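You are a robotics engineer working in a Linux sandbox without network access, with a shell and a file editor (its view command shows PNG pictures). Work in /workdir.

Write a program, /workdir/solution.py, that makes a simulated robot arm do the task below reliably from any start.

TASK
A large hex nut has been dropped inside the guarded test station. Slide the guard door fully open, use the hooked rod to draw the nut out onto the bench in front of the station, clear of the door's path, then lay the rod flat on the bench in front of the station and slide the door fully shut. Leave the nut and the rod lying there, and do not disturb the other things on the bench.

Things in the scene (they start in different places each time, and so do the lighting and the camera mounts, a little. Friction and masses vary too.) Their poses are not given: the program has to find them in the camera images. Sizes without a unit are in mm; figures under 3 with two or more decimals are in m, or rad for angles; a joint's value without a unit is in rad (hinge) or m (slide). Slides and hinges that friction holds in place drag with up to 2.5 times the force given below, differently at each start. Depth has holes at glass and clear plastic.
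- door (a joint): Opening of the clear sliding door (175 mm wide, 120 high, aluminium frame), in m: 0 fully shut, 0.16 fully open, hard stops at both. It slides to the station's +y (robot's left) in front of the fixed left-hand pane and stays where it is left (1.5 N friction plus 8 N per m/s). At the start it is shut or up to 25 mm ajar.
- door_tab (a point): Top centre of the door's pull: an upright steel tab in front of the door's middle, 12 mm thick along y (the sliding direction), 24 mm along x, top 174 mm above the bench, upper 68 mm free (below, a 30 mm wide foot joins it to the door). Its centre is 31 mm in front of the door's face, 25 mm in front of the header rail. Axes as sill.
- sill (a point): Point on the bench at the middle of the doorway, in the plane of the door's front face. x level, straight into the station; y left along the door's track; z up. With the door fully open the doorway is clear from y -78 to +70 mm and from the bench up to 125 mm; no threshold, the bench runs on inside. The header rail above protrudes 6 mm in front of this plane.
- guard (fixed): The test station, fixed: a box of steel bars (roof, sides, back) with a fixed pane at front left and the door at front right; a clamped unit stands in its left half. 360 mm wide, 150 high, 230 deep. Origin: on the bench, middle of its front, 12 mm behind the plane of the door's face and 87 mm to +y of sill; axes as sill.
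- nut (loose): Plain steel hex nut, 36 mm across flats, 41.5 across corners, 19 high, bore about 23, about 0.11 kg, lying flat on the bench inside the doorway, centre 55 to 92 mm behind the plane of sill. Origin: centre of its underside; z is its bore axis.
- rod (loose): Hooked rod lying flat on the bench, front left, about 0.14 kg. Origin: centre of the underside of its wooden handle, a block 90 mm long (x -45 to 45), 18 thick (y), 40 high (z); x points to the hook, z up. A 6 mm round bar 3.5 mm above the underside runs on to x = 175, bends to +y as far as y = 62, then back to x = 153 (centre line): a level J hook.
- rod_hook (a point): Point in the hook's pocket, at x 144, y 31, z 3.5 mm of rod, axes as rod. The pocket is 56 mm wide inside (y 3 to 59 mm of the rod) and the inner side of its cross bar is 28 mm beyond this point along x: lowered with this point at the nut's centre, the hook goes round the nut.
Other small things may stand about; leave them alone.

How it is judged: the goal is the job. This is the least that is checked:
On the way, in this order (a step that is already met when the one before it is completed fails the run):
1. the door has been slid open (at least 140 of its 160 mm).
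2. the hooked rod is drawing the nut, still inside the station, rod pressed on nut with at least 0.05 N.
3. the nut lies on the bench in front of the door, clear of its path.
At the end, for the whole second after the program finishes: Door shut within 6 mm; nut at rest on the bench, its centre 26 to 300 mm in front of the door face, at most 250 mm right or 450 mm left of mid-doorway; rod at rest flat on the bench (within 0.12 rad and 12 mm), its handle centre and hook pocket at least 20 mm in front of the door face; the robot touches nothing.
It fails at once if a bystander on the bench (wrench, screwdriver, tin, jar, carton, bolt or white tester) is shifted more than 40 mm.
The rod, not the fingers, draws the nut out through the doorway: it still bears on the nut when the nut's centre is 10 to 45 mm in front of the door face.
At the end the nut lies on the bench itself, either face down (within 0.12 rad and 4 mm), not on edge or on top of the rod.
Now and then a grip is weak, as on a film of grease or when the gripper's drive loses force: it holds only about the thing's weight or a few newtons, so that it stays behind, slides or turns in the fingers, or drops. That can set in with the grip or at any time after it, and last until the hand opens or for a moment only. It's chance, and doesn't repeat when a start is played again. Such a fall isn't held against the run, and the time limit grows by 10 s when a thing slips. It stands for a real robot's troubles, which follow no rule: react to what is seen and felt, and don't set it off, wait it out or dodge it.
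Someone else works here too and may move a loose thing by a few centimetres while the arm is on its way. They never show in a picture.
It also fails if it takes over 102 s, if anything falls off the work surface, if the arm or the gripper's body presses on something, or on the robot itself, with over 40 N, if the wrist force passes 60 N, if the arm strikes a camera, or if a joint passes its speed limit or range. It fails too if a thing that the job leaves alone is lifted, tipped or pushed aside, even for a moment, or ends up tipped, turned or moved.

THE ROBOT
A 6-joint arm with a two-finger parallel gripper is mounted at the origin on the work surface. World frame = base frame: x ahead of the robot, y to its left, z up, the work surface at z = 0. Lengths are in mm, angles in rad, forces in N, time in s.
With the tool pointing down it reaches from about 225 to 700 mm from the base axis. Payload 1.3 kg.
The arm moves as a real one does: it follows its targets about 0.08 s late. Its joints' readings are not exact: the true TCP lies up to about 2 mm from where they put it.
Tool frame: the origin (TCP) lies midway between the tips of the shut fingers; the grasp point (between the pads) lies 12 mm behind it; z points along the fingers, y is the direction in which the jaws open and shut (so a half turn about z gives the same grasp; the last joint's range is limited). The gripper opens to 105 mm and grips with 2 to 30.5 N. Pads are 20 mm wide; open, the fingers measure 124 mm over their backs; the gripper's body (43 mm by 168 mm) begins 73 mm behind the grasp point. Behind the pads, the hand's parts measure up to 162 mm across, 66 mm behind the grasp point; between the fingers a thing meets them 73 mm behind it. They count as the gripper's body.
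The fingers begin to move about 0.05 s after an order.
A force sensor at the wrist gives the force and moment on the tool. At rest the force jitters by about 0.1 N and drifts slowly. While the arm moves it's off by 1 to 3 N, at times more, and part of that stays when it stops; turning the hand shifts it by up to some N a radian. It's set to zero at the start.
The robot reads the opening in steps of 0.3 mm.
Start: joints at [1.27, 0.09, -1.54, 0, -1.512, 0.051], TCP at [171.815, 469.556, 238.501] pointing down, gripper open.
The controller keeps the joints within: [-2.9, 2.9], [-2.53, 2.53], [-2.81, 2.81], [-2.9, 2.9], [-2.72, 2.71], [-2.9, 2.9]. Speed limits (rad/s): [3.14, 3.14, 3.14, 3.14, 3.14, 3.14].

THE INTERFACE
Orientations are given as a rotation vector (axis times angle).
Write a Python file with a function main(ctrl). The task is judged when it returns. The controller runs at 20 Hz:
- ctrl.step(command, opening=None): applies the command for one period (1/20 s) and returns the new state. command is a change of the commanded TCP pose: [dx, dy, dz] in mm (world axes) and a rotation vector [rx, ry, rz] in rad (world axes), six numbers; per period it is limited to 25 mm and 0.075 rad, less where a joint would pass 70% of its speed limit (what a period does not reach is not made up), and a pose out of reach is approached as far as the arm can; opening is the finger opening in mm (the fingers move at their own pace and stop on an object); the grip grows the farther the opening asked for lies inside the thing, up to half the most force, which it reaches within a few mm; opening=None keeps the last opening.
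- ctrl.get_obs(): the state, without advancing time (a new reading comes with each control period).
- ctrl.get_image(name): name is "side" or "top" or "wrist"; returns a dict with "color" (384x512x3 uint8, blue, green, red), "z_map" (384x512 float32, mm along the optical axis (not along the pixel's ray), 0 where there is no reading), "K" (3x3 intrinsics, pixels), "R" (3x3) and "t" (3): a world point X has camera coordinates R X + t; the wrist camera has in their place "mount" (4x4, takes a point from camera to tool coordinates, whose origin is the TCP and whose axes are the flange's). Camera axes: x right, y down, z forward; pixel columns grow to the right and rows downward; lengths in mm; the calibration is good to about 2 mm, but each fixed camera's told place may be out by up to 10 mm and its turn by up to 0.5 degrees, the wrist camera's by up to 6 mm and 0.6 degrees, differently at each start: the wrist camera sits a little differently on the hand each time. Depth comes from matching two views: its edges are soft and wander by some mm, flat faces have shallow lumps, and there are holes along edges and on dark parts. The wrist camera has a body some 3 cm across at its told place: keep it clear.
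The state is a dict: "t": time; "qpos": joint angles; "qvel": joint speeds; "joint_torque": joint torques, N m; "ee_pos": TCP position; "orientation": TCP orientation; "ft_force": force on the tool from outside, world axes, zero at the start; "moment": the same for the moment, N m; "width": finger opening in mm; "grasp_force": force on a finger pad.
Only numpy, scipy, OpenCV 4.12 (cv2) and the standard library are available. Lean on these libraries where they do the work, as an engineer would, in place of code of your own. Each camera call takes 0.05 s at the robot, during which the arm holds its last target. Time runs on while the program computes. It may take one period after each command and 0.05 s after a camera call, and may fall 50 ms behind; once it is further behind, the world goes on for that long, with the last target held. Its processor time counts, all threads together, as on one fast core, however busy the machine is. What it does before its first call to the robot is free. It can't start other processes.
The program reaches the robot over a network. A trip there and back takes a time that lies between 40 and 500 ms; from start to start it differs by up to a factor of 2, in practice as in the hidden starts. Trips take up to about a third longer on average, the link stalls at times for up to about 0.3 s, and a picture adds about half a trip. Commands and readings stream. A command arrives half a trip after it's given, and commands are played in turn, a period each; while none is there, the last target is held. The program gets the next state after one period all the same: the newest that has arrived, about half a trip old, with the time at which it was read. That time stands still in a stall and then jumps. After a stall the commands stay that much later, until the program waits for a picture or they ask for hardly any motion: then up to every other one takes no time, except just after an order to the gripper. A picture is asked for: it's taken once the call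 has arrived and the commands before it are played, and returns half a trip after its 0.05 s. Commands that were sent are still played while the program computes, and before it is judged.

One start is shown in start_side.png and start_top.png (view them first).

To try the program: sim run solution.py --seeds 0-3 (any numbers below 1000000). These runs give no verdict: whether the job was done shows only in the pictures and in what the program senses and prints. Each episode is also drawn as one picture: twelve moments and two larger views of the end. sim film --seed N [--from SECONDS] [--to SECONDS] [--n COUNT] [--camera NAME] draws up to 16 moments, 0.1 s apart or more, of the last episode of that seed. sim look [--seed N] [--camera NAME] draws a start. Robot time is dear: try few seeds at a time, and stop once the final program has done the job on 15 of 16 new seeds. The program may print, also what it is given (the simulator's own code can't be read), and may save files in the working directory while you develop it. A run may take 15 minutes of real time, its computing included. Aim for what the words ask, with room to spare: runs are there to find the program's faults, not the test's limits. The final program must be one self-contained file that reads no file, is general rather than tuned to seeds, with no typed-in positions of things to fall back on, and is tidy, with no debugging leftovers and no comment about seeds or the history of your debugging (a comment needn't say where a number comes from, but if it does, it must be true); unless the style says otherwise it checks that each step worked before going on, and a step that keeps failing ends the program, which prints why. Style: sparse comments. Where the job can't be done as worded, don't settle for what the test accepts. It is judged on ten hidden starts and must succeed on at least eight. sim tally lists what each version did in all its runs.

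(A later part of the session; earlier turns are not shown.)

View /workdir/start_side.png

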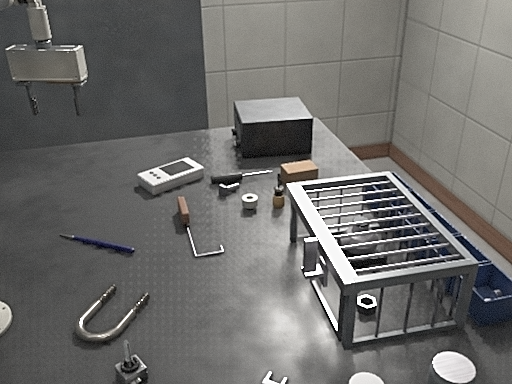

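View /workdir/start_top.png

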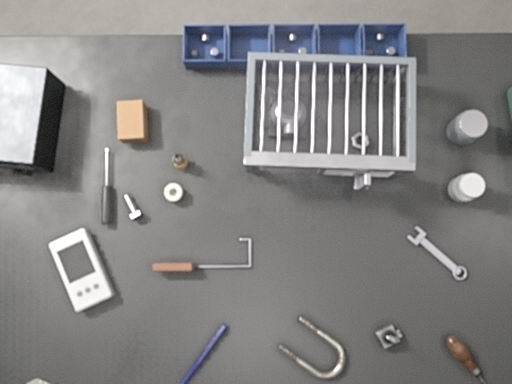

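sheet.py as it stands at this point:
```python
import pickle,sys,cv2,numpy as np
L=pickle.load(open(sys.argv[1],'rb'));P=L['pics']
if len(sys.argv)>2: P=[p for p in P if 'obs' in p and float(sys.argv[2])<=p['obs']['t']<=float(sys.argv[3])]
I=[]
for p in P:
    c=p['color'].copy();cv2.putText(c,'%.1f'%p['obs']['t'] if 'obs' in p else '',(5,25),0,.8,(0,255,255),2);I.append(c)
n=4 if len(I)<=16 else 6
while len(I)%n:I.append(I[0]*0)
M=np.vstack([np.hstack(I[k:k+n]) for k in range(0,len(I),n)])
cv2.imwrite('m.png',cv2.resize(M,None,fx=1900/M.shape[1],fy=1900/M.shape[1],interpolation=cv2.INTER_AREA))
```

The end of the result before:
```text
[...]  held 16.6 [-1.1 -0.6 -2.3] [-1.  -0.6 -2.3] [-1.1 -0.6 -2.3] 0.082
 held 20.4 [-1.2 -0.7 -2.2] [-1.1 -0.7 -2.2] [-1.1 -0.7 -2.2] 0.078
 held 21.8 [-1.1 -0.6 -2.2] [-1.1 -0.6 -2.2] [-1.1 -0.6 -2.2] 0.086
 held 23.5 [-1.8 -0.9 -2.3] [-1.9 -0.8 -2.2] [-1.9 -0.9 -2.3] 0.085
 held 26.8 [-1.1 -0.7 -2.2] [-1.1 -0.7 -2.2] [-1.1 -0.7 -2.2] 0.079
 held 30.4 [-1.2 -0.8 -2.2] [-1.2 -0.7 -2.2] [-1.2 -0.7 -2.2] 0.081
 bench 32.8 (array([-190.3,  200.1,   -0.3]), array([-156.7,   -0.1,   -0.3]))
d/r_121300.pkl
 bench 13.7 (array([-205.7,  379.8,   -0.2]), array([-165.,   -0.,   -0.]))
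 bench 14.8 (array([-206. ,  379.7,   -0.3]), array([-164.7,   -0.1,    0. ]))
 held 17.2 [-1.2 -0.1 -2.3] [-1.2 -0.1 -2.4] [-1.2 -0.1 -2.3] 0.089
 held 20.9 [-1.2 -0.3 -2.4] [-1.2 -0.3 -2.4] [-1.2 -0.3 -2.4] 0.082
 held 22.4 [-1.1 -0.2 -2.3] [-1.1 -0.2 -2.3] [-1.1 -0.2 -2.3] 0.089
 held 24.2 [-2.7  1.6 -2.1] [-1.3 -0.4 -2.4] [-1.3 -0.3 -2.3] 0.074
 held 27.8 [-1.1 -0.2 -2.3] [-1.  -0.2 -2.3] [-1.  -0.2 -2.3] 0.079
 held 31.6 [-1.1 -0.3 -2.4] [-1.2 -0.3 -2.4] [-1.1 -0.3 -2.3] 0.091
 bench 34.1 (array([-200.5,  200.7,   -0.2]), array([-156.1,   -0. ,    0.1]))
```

```bash
cd /workdir; cat solution.py tail.py > dev.py; sim run dev.py --seeds 6-11 > o.txt; grep -E '^seed|peaks|Gripping|Stopped|Done|sill|pkl|Error|door |place' o.txt
```

```text
seed 6: ran (47.39 s, 0.87 s of it while the program computed)
  peaks (forces smoothed over 0.04 s; joint_speed as a share of its limit): {'wrist_N': 15.4, 'joint_speed': 0.69}
    sill [ 637.4 -104.4] -0.023 rough [ 630.1 -106.3] -0.011 door 0.5825446898002103
    door 161.006922257721
    place [-200.  200.]
    door 159.69345898004434
    door -0.6879960317460317
    Done: the nut is out, the rod lies on the bench and the door is shut.
    d/r_68357.pkl
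seed 7: ran (47.08 s, 0.67 s of it while the program computed)
  peaks (forces smoothed over 0.04 s; joint_speed as a share of its limit): {'wrist_N': 17.73, 'joint_speed': 0.47}
    sill [638.3 -25.7] -0.056 rough [626.2 -31.5] -0.056 door 5.998005982053838
    door 160.1889007470651
    place [-200.  200.]
    door 160.12678936605317
    door -0.14802981895633652
    Done: the nut is out, the rod lies on the bench and the door is shut.
    d/r_92611.pkl
seed 8: ran (47.96 s, 0.78 s of it while the program computed)
  peaks (forces smoothed over 0.04 s; joint_speed as a share of its limit): {'wrist_N': 14.03, 'joint_speed': 0.69}; upsets: ['rod was moved 16 mm at 12.9 s']
    sill [636.4 -16. ] 0.071 rough [631.6 -22.7] 0.064 door 4.784008307372793
    door 160.7594142259414
    place [-190.  200.]
    door 159.98055555555555
    door -0.41834451901565994
    Done: the nut is out, the rod lies on the bench and the door is shut.
    d/r_79131.pkl
seed 9: ran (47.0 s, 0.78 s of it while the program computed)
  peaks (forces smoothed over 0.04 s; joint_speed as a share of its limit): {'wrist_N': 13.5, 'joint_speed': 0.69}; upsets: ['rod was moved 22 mm at 13.2 s']
    sill [ 660.9 -113.7] 0.072 rough [ 663.  -111.4] 0.061 door 0.7375846501128668
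    door 160.3555194805195
    place [-200.  200.]
    door 160.3655737704918
    door -0.3262061403508772
    Done: the nut is out, the rod lies on the bench and the door is shut.
    d/r_99958.pkl
seed 10: ran (60.45 s, 1.15 s of it while the program computed)
  peaks (forces smoothed over 0.04 s; joint_speed as a share of its limit): {'wrist_N': 16.63, 'joint_speed': 0.69}
    sill [ 652.  -122.7] -0.072 rough [ 646.6 -131.2] -0.092 door 14.176939426142402
    door 160.86782231852655
    Gripping again: the rod is not seen where it was held.
    Gripping again: the rod is not seen where it was held.
    place [-190.  200.]
    door 160.00843644544432
    door -0.35643015521064303
    Done: the nut is out, the rod lies on the bench and the door is shut.
    d/r_141626.pkl
seed 11: ran (45.26 s, 0.86 s of it while the program computed)
  peaks (forces smoothed over 0.04 s; joint_speed as a share of its limit): {'wrist_N': 14.99, 'joint_speed': 0.59}
    sill [612.2 -81.5] -0.107 rough [602.2 -82.8] -0.117 door 16.61673553719008
    door 160.64906832298138
    place [-200.  200.]
    door 160.33503575076608
    door -0.16422594142259414
    Done: the nut is out, the rod lies on the bench and the door is shut.
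    d/r_113110.pkl
seed 6 drawn, picture: /workdir/pics/film_14_6.png
seed 7 drawn, picture: /workdir/pics/film_14_7.png
seed 8 drawn, picture: /workdir/pics/film_14_8.png
seed 9 drawn, picture: /workdir/pics/film_14_9.png
seed 10 drawn, picture: /workdir/pics/film_14_10.png
seed 11 drawn, picture: /workdir/pics/film_14_11.png
```

```bash
cd /workdir; sed -n '/^seed 10: ran/,/^seed 11: ran/p' o.txt | sed -n '14,75p'; python3 sheet.py d/r_141626.pkl 13 42; grep -h '^    nut' o.txt | awk '$NF>0.1' | tr '\n' ';'
```

View /workdir/m.png

```text
    nut [ 74. -20.] 0.57
    look t=14.6 [array([-0.732,  0.09 , -1.819]), array([0.003, 0.   , 0.   ])] [ 0.88  0.79 -1.1  -0.38 -1.81  2.54] 80.066 0.0
    guesses [(377.18, array([-241.,  427.]), np.float64(-1.64)), (0.0, array([-241.,  423.]), np.float64(1.38))]
      fit [ 3.   0.1 -0.2 -0.   0.  -0.2] 40 1.0
      fit [ 3.   0.1 -0.2 -0.   0.  -0.2] 102 1.0
    rod [-2.406e+02  4.240e+02 -2.000e-01] [-1.573  0.    -0.   ]
    nut [-240. -120.] 0.0
    look t=15.5 [array([-0.131,  0.993, -0.534]), array([0.   , 0.001, 0.   ])] [ 0.85  0.78 -1.21 -0.39 -1.71  2.56] 59.899 0.0
    guesses [(436.1, array([-241.,  426.]), np.float64(-1.64)), (0.0, array([-242.,  406.]), np.float64(1.38))]
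      fit [ 2.2  0.3 -0.2 -0.1 -0.1 -0.3] 34 1.0
      fit [ 2.2  0.3 -0.2 -0.1 -0.1 -0.3] 103 0.99
    rod [-2.404e+02  4.233e+02 -2.000e-01] [-1.574e+00 -1.000e-03 -1.000e-03]
    nut [-240. -120.] 0.0
    look t=17.8 [array([-0.017, -0.979, -0.009]), array([-0.   ,  0.   , -0.001])] [ 0.83  0.74 -1.3  -0.4  -1.66  2.56] 16.855999999999998 4.4
    Gripping again: the rod is not seen where it was held.
    look t=18.2 [array([0.26 , 0.141, 0.222]), array([ 0.   , -0.001,  0.   ])] [ 0.83  0.74 -1.3  -0.4  -1.66  2.56] 16.855999999999998 4.4
    look t=18.7 [array([0.025, 0.011, 0.018]), array([ 0., -0.,  0.])] [ 0.83  0.74 -1.3  -0.4  -1.66  2.56] 16.855999999999998 4.4
    look t=21.0 [array([0.006, 0.609, 1.47 ]), array([ 0.002, -0.002,  0.001])] [ 0.88  0.81 -1.07 -0.39 -1.83  2.54] 80.066 0.0
    guesses [(482.6, array([-238.,  424.]), np.float64(-1.64)), (2.49, array([-239.,  421.]), np.float64(1.42))]
      fit [ 0.9  0.3 -0.3 -0.1  0.  -0.2] 39 1.0
      fit [ 0.9  0.3 -0.3 -0.1  0.  -0.2] 102 1.0
    rod [-2.382e+02  4.231e+02 -3.000e-01] [-1.573e+00  0.000e+00 -1.000e-03]
    nut [-240. -120.] 0.0
    look t=22.0 [array([-0.457, -0.121, -1.924]), array([-0.002,  0.003,  0.   ])] [ 0.85  0.79 -1.21 -0.39 -1.71  2.55] 59.899 0.0
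    guesses [(477.33, array([-238.,  424.]), np.float64(-1.64)), (0.0, array([-239.,  403.]), np.float64(1.38))]
      fit [ 1.2 -0.6 -0.2  0.1 -0.1 -0.4] 34 1.0
      fit [ 1.2 -0.6 -0.2  0.1 -0.1 -0.4] 104 0.98
    rod [-2.382e+02  4.228e+02 -2.000e-01] [-1.574e+00 -1.000e-03  1.000e-03]
    nut [-240. -120.] 0.0
    look t=24.3 [array([ 0.241, -0.722,  0.297]), array([-0.   , -0.001, -0.001])] [ 0.83  0.75 -1.29 -0.4  -1.66  2.55] 16.254 8.0
    Gripping again: the rod is not seen where it was held.
    look t=24.7 [array([0.179, 0.193, 0.184]), array([ 0., -0.,  0.])] [ 0.83  0.75 -1.29 -0.4  -1.66  2.55] 15.952999999999998 8.0
    look t=25.1 [array([0.006, 0.015, 0.005]), array([ 0., -0.,  0.])] [ 0.83  0.75 -1.29 -0.4  -1.66  2.55] 15.952999999999998 8.0
    look t=27.6 [array([0.052, 0.735, 1.593]), array([ 0.002, -0.002,  0.001])] [ 0.88  0.81 -1.06 -0.39 -1.83  2.53] 80.066 0.0
    guesses [(468.55, array([-236.,  425.]), np.float64(-1.64)), (1.71, array([-236.,  423.]), np.float64(1.52))]
      fit [ 1.2  0.5 -0.2 -0.1 -0.  -0.6] 40 1.0
      fit [ 1.2  0.5 -0.2 -0.1 -0.  -0.6] 102 1.0
    rod [-2.357e+02  4.243e+02 -2.000e-01] [-1.577e+00 -0.000e+00 -1.000e-03]
    nut [-240. -120.] 0.0
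    look t=28.6 [array([-0.561, -0.29 , -2.238]), array([-0.003,  0.004,  0.   ])] [ 0.85  0.8  -1.2  -0.39 -1.71  2.55] 59.899 0.0
    guesses [(453.75, array([-236.,  426.]), np.float64(-1.64)), (0.0, array([-238.,  405.]), np.float64(1.38))]
      fit [ 1.6  0.2 -0.2 -0.1 -0.2 -0.3] 34 1.0
      fit [ 1.6  0.2 -0.2 -0.1 -0.2 -0.3] 104 0.99
    rod [-2.360e+02  4.238e+02 -3.000e-01] [-1.573e+00 -2.000e-03 -1.000e-03]
    nut [-240. -120.] 0.0
    look t=30.9 [array([ 0.132, -0.584,  0.525]), array([ 0.   , -0.001, -0.001])] [ 0.83  0.75 -1.29 -0.4  -1.66  2.55] 18.06 15.2
      fit [-0.9 -0.1 -2.1 -0.8  0.3  0.6] 22 1.0
      fit [-0.9 -0.1 -2.1 -0.8  0.3  0.6] 105 0.97
      moved in hand [[-2.0, 0.1, 1.1], [-2.6, -0.4, 1.5]]
    look t=35.1 [array([-1.181,  7.506, -0.06 ]), array([-0.001,  0.002, -0.024])] [-0.36 -0.16 -2.32  0.44 -0.38 -0.61] 18.06 15.2
      fit [ 0.  -0.4  0.   0.   0.   0.4] 22 1.0
      fit [ 0.  -0.4  0.   0.   0.   0.4] 104 0.98
      moved in hand [[-2.0, 0.5, 1.1], [-2.7, -0.5, 1.4]]
    look t=36.5 [array([ 0.618, -0.229, -0.702]), array([ 0.002,  0.001, -0.001])] [-0.33  0.17 -2.03  0.61 -0.3  -0.78] 18.06 15.2
      fit [-0.1  0.3 -0.  -0.1  0.  -0.4] 22 1.0
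      fit [-0.1  0.3 -0.  -0.1  0.  -0.4] 105 0.93
      moved in hand [[-2.0, 0.1, 1.1], [-2.7, -0.3, 1.5]]
    nut [ 71. -23.] 0.96
    look t=41.3 [array([0.338, 0.095, 0.81 ]), array([-0.001, -0.001,  0.   ])] [-0.37 -0.17 -2.25  0.31 -0.55 -0.51] 18.06 15.2
      fit [ 0.   0.4  0.   0.4 -0.1 -0.5] 22 1.0
      fit [ 0.   0.4  0.   0.4 -0.1 -0.5] 105 0.92
      moved in hand [[-2.0, -0.3, 1.1], [-2.4, -0.2, 1.5]]
    nut [90.  3.] 0.61;    nut [91.  5.] 0.59;    nut [89.  2.] 0.65;    nut [-71.   1.] 0.94;    nut [-67.   5.] 0.82;    nut [-67.   1.] 0.78;    nut [-69.   0.] 0.55;    nut [64. 14.] 0.6;    nut [67. 16.] 0.89;    nut [64. 15.] 0.95;    nut [-71.  10.] 0.95;    nut [-66.  12.] 0.98;    nut [-67.  10.] 0.79;    nut [-68.   8.] 0.51;    nut [85. -9.] 0.8;    nut [86. -8.] 0.66;    nut [ 84. -10.] 0.73;    nut [-70.  -8.] 0.96;    nut [-69.  -5.] 0.58;    nut [-68.  -7.] 0.9;    nut [-69.  -8.] 0.45;    nut [80. 17.] 0.55;    nut [81. 19.] 0.88;    nut [78. 17.] 0.89;    nut [-70.  18.] 0.93;    nut [-68.  21.] 0.97;    nut [-67.  19.] 0.54;    nut [-69.  17.] 0.5;    nut [ 73. -22.] 0.51;    nut [ 74. -20.] 0.57;    nut [ 71. -23.] 0.96;    nut [-70. -21.] 0.93;    nut [-67. -18.] 0.39;    nut [-66. -20.] 0.91;    nut [-68. -22.] 0.59;    nut [59. 17.] 0.55;    nut [60. 19.] 0.91;    nut [58. 18.] 0.95;    nut [-70.   9.] 0.94;    nut [-68.  12.] 0.97;    nut [-67.   9.] 0.9;    nut [-68.   8.] 0.46;
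```

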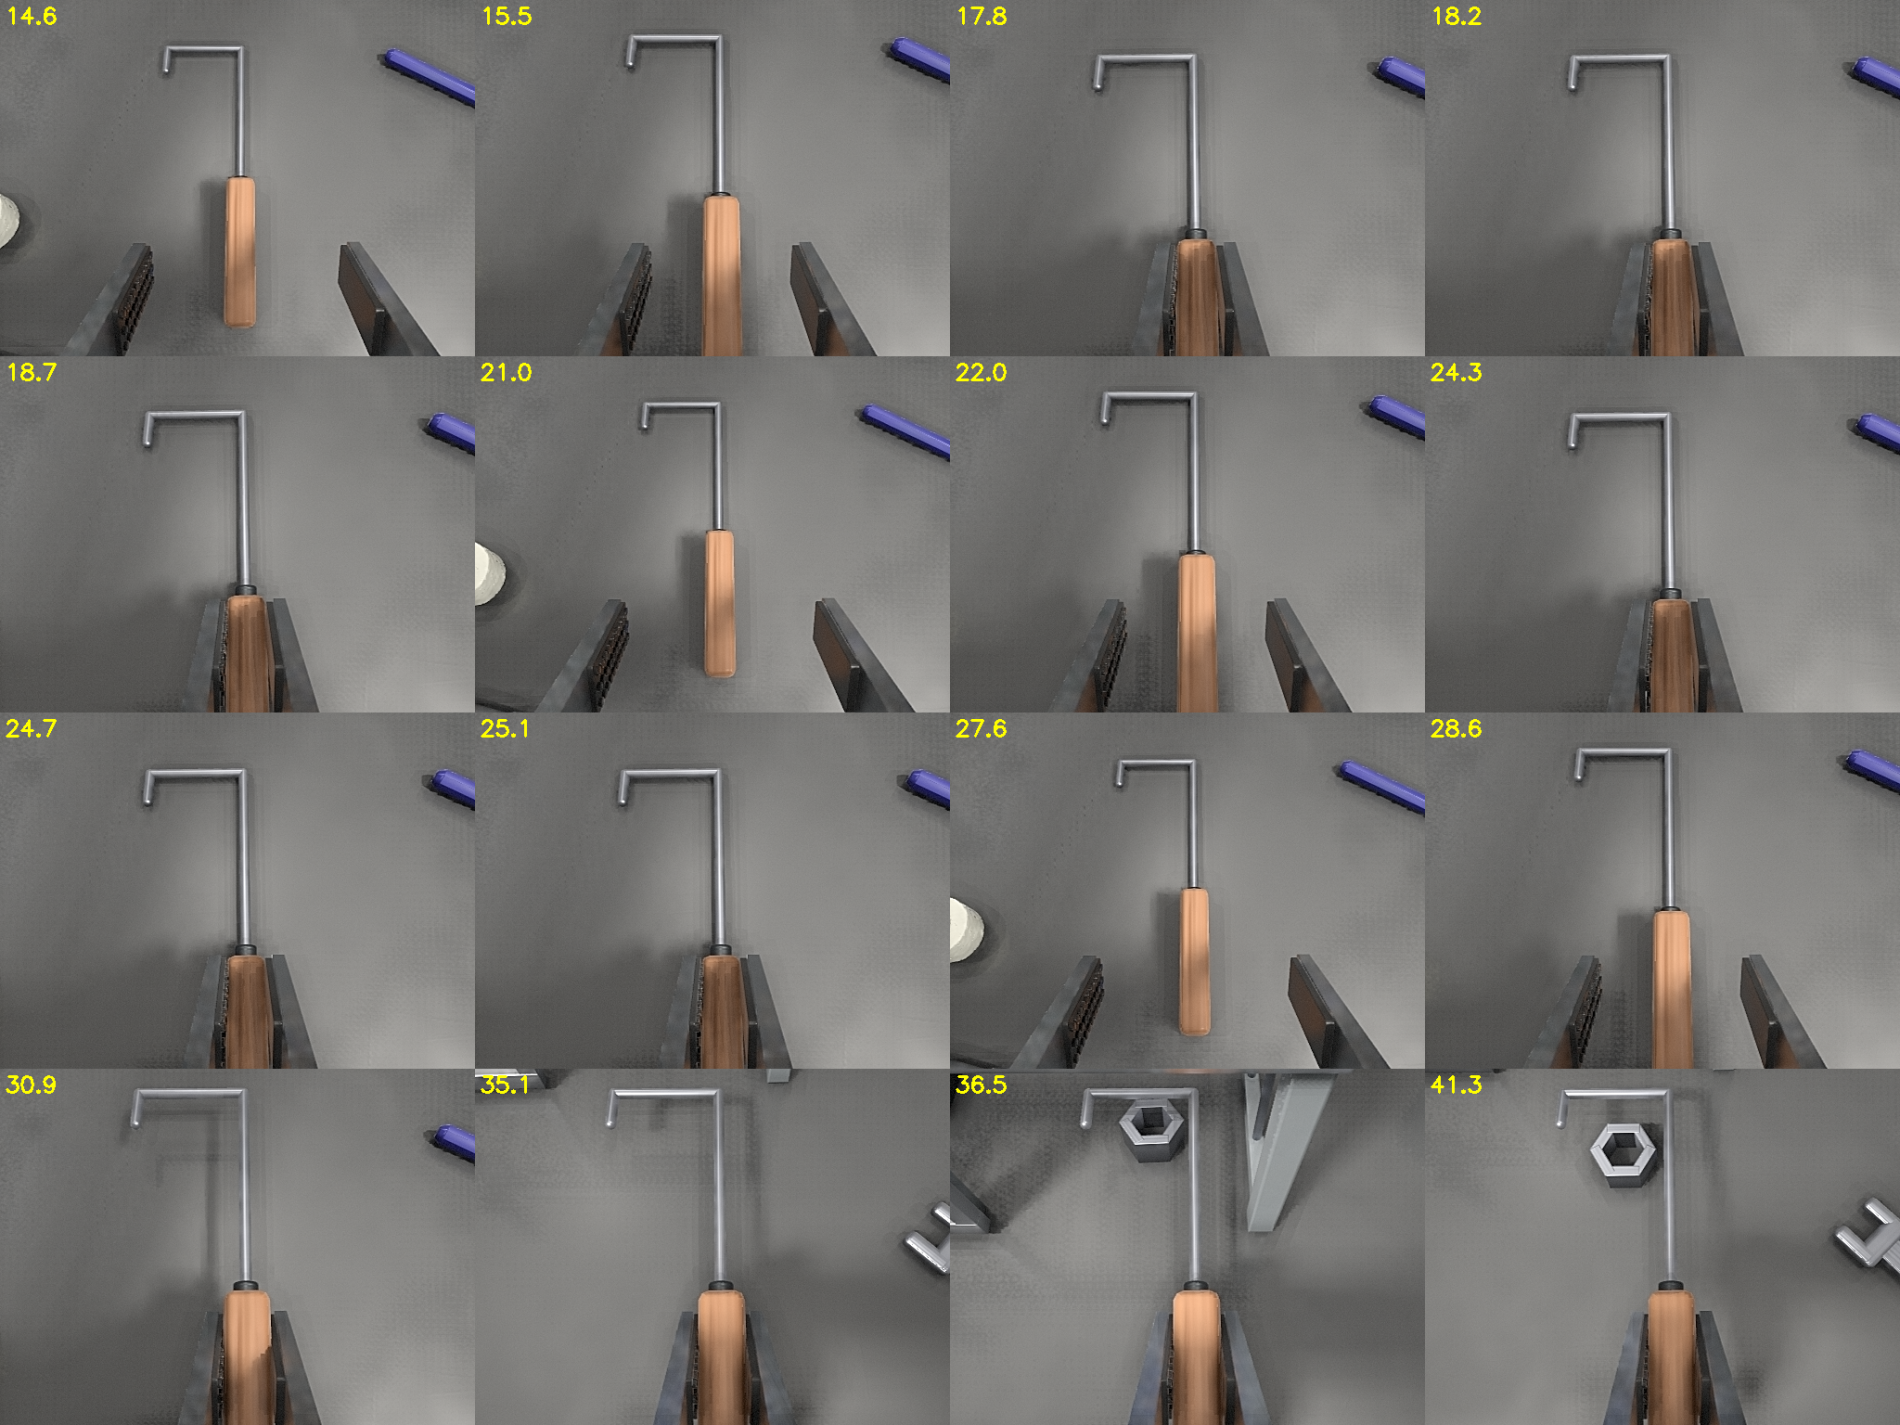

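```bash
cd /workdir; python3 - <<'E'
import pickle,numpy as np
L=pickle.load(open('d/r_141626.pkl','rb'))
for c,op,o in L['log']:
    if 16.3<o['t']<17.8 or 22.8<o['t']<24.3 or 29.4<o['t']<30.5: print(o['t'],op,c[:3].round(1),o['ee_pos'].round(1),o['ft_force'].round(1),round(o['width'],1),round(o['grasp_force'],1))
E
```

```text
16.325 0 [0. 0. 0.] [440.5 286.7  17.7] [ 1.7 -0.8 -0.2] 59.9 0.0
16.375 0 [0. 0. 0.] [440.5 285.3  15.6] [ 1.6 -0.8 -0.2] 59.9 0.0
16.45 0 [0. 0. 0.] [440.6 284.6  14.4] [ 1.8 -0.6 -0.1] 58.4 0.0
16.5 0 [0. 0. 0.] [440.8 284.7  14.4] [ 2.1 -0.6  0.1] 50.9 0.0
16.5417 0 [0. 0. 0.] [440.8 284.7  14.3] [ 1.6 -0.4  0. ] 42.4 0.0
16.6 0 [0. 0. 0.] [440.8 284.7  14.3] [ 1.9 -0.4 -0. ] 29.8 0.0
16.6333 0 [0. 0. 0.] [440.8 284.8  14.3] [ 1.9 -0.6  0.2] 22.3 0.0
16.7 0 [0. 0. 0.] [441.  284.7  14.2] [ 1.6 -0.3  2.8] 18.1 15.2
16.75 0 [0. 0. 0.] [441.  284.7  14.2] [ 1.3 -0.5  3.6] 18.1 15.2
16.7833 0 [0. 0. 0.] [441.  284.7  14.2] [ 0.9 -0.1  4.4] 18.1 15.2
16.85 0 [0. 0. 0.] [441.  284.7  14.2] [ 0.4 -0.1  6.3] 18.1 15.2
16.8917 None [0.  0.  0.6] [440.8 284.4  13.6] [ 1.9 -0.8  0.2] 18.1 6.1
16.95 None [0.  0.  1.8] [440.6 284.3  13. ] [ 2.  -0.7 -0. ] 18.1 4.5
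16.9917 None [0.  0.  2.8] [440.6 284.2  12.7] [ 2.5 -0.9  0.3] 18.1 4.4
17.05 None [0.  0.  3.6] [440.5 284.1  12.5] [ 2.  -0.6 -0.2] 18.1 4.4
17.0917 None [0.  0.  4.1] [440.5 284.1  12.5] [ 2.1 -0.7  0.2] 18.1 4.4
17.15 None [0.  0.  4.3] [440.1 283.7  12.9] [ 1.7 -0.3  0.1] 18.1 4.4
17.1917 None [0.  0.  4.1] [439.6 283.1  14. ] [ 2.  -0.6 -0.4] 18.1 4.4
17.225 None [0.  0.  3.6] [439.3 282.9  15.7] [ 2.1 -0.2 -0.4] 18.1 4.4
17.3 None [0.  0.  2.8] [439.1 282.8  21.8] [ 1.3  0.  -0.3] 18.1 4.4
17.35 None [0.  0.  1.8] [439.1 282.8  26.6] [ 2.  -1.   0.3] 18.1 4.4
17.3833 None [0.  0.  0.6] [439.1 282.9  29.7] [ 1.7 -0.9  0.8] 18.1 4.4
17.45 None [0. 0. 0.] [439.4 283.3  35.5] [ 2.2 -0.8  0.1] 18.1 4.4
17.5 None [0. 0. 0.] [439.7 283.6  38.9] [ 1.9 -0.4  0.1] 17.8 4.4
17.55 None [0. 0. 0.] [440.  284.   41.1] [ 1.8 -0.4 -0.4] 17.8 4.4
17.5917 None [0. 0. 0.] [440.1 284.2  42. ] [ 1.3 -1.  -0.2] 17.5 4.4
22.8167 0 [0. 0. 0.] [442.7 285.4  16.2] [ 1.9 -0.2 -0.3] 59.9 0.0
22.8583 0 [0. 0. 0.] [442.7 284.6  14.9] [ 1.1 -0.7 -0.1] 59.9 0.0
22.9167 0 [0. 0. 0.] [442.8 284.2  14.1] [ 1.5 -0.9 -0.2] 58.4 0.0
22.9667 0 [0. 0. 0.] [442.9 284.3  14.1] [ 1.8 -0.7  0.2] 50.9 0.0
23.0083 0 [0. 0. 0.] [442.9 284.3  14. ] [ 1.5 -0.6  0.1] 42.4 0.0
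23.0667 0 [0. 0. 0.] [442.9 284.3  14. ] [ 1.7 -0.6  0. ] 29.8 0.0
23.1167 0 [0. 0. 0.] [442.9 284.3  14. ] [ 1.9 -1.7  0.4] 18.7 0.0
23.1667 0 [0. 0. 0.] [443.1 284.4  14. ] [ 1.5 -1.   0. ] 18.1 15.2
23.2 0 [0. 0. 0.] [443.1 284.3  14. ] [ 1.7 -0.8 -0.2] 18.1 15.2
23.2667 0 [0. 0. 0.] [443.1 284.4  14. ] [ 1.5 -0.8 -0. ] 18.1 15.2
23.3083 0 [0. 0. 0.] [443.1 284.3  14. ] [ 1.2 -1.   0.4] 18.1 15.3
23.3583 None [0.  0.  0.6] [443.1 284.3  14. ] [ 1.6 -0.6  0.1] 18.1 8.6
23.4083 None [0.  0.  1.8] [443.1 284.3  14. ] [ 1.5 -0.7  0.7] 18.1 8.1
23.4583 None [0.  0.  2.8] [443.1 284.3  13.9] [ 1.9 -0.5  0.7] 18.1 8.0
23.5167 None [0.  0.  3.6] [443.  284.3  13.8] [ 2.  -0.5  0.5] 18.1 8.0
23.5583 None [0.  0.  4.1] [443.  284.3  13.8] [ 1.9 -0.4  0.5] 18.1 8.0
23.6167 None [0.  0.  4.3] [442.5 283.8  14.1] [ 2.1 -1.  -0.4] 18.1 8.0
23.6583 None [0.  0.  4.1] [441.9 283.2  14.9] [ 1.7 -0.8 -0.9] 18.1 8.0
23.7167 None [0.  0.  3.6] [441.5 282.7  18. ] [ 2.  -0.  -1.4] 18.1 8.0
23.7583 None [0.  0.  2.8] [441.3 282.6  21.4] [ 2.5 -0.4 -0.5] 18.1 8.0
23.8167 None [0.  0.  1.8] [441.2 282.5  26.7] [ 1.3 -0.6 -1. ] 18.1 8.0
23.8583 None [0.  0.  0.6] [441.2 282.6  30.5] [ 1.9 -0.3 -0.4] 18.1 8.0
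23.9083 None [0. 0. 0.] [441.4 282.8  34.8] [ 2.2 -0.7 -0.6] 17.8 8.0
23.9583 None [0. 0. 0.] [441.8 283.1  38.4] [ 1.4 -0.  -0.6] 17.8 8.0
24.0083 None [0. 0. 0.] [442.1 283.5  40.9] [ 1.8 -0.8 -0.3] 17.5 8.0
24.0583 None [0. 0. 0.] [442.3 283.8  42.2] [ 1.6 -1.3 -0.5] 16.9 8.0
29.425 0 [0. 0. 0.] [445.4 287.4  17. ] [ 2.8 -0.1  0.5] 59.9 0.0
29.4667 0 [0. 0. 0.] [445.4 286.7  15.5] [ 2.2 -0.3 -0.2] 59.9 0.0
29.5167 0 [0. 0. 0.] [445.1 285.7  14.1] [ 2.3 -0.6  0.1] 59.9 0.0
29.5667 0 [0. 0. 0.] [445.  285.1  13.4] [ 1.6 -0.7 -0.1] 57.5 0.0
29.6083 0 [0. 0. 0.] [445.  285.1  13.3] [ 1.9 -0.6  0. ] 50.9 0.0
29.675 0 [0. 0. 0.] [445.1 285.2  13.3] [ 1.8 -0.7 -0. ] 37.0 0.0
29.7083 0 [0. 0. 0.] [445.1 285.2  13.3] [ 1.7 -0.7  0.2] 29.8 0.0
29.7667 0 [0. 0. 0.] [445.2 285.1  13.3] [ 3.8 -1.4  0.2] 18.1 15.3
29.8083 0 [0. 0. 0.] [445.3 285.1  13.3] [ 1.6 -0.6  0. ] 18.1 15.2
29.85 0 [0. 0. 0.] [445.3 285.1  13.3] [ 1.7 -0.5 -0.3] 18.1 15.2
29.925 0 [0. 0. 0.] [445.3 285.1  13.3] [ 1.7 -0.7 -0.1] 18.1 15.2
29.9583 None [0.  0.  0.6] [445.3 285.1  13.3] [ 1.6 -0.7 -0.2] 18.1 15.2
30.0083 None [0.  0.  1.8] [445.3 285.1  13.3] [ 1.6 -0.4  0.1] 18.1 15.2
30.075 None [0.  0.  2.8] [445.3 285.1  13.3] [ 1.7 -0.6 -0.1] 18.1 15.2
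30.125 None [0.  0.  3.6] [445.3 285.1  13.3] [ 1.5 -0.6  0. ] 18.1 15.2
30.175 None [0.  0.  4.1] [445.3 285.1  13.3] [ 1.6 -0.4 -0.2] 18.1 15.2
30.2 None [0.  0.  4.3] [445.3 285.1  13.3] [ 1.4 -0.6  0.1] 18.1 15.2
30.2667 None [0.  0.  4.1] [445.2 285.1  13.3] [ 1.7 -0.3 -2.2] 18.1 15.2
30.325 None [0.  0.  3.6] [444.9 284.8  14.9] [ 2.5 -0.9 -2.3] 18.1 15.2
30.35 None [0.  0.  2.8] [444.7 284.6  16.2] [ 1.8 -1.2 -2.6] 18.1 15.2
30.425 None [0.  0.  1.8] [444.5 284.4  21.7] [ 1.1 -0.9 -2.2] 18.1 15.2
30.475 None [0.  0.  0.6] [444.3 284.3  26. ] [ 1.3 -0.7 -1.5] 18.1 15.2
```

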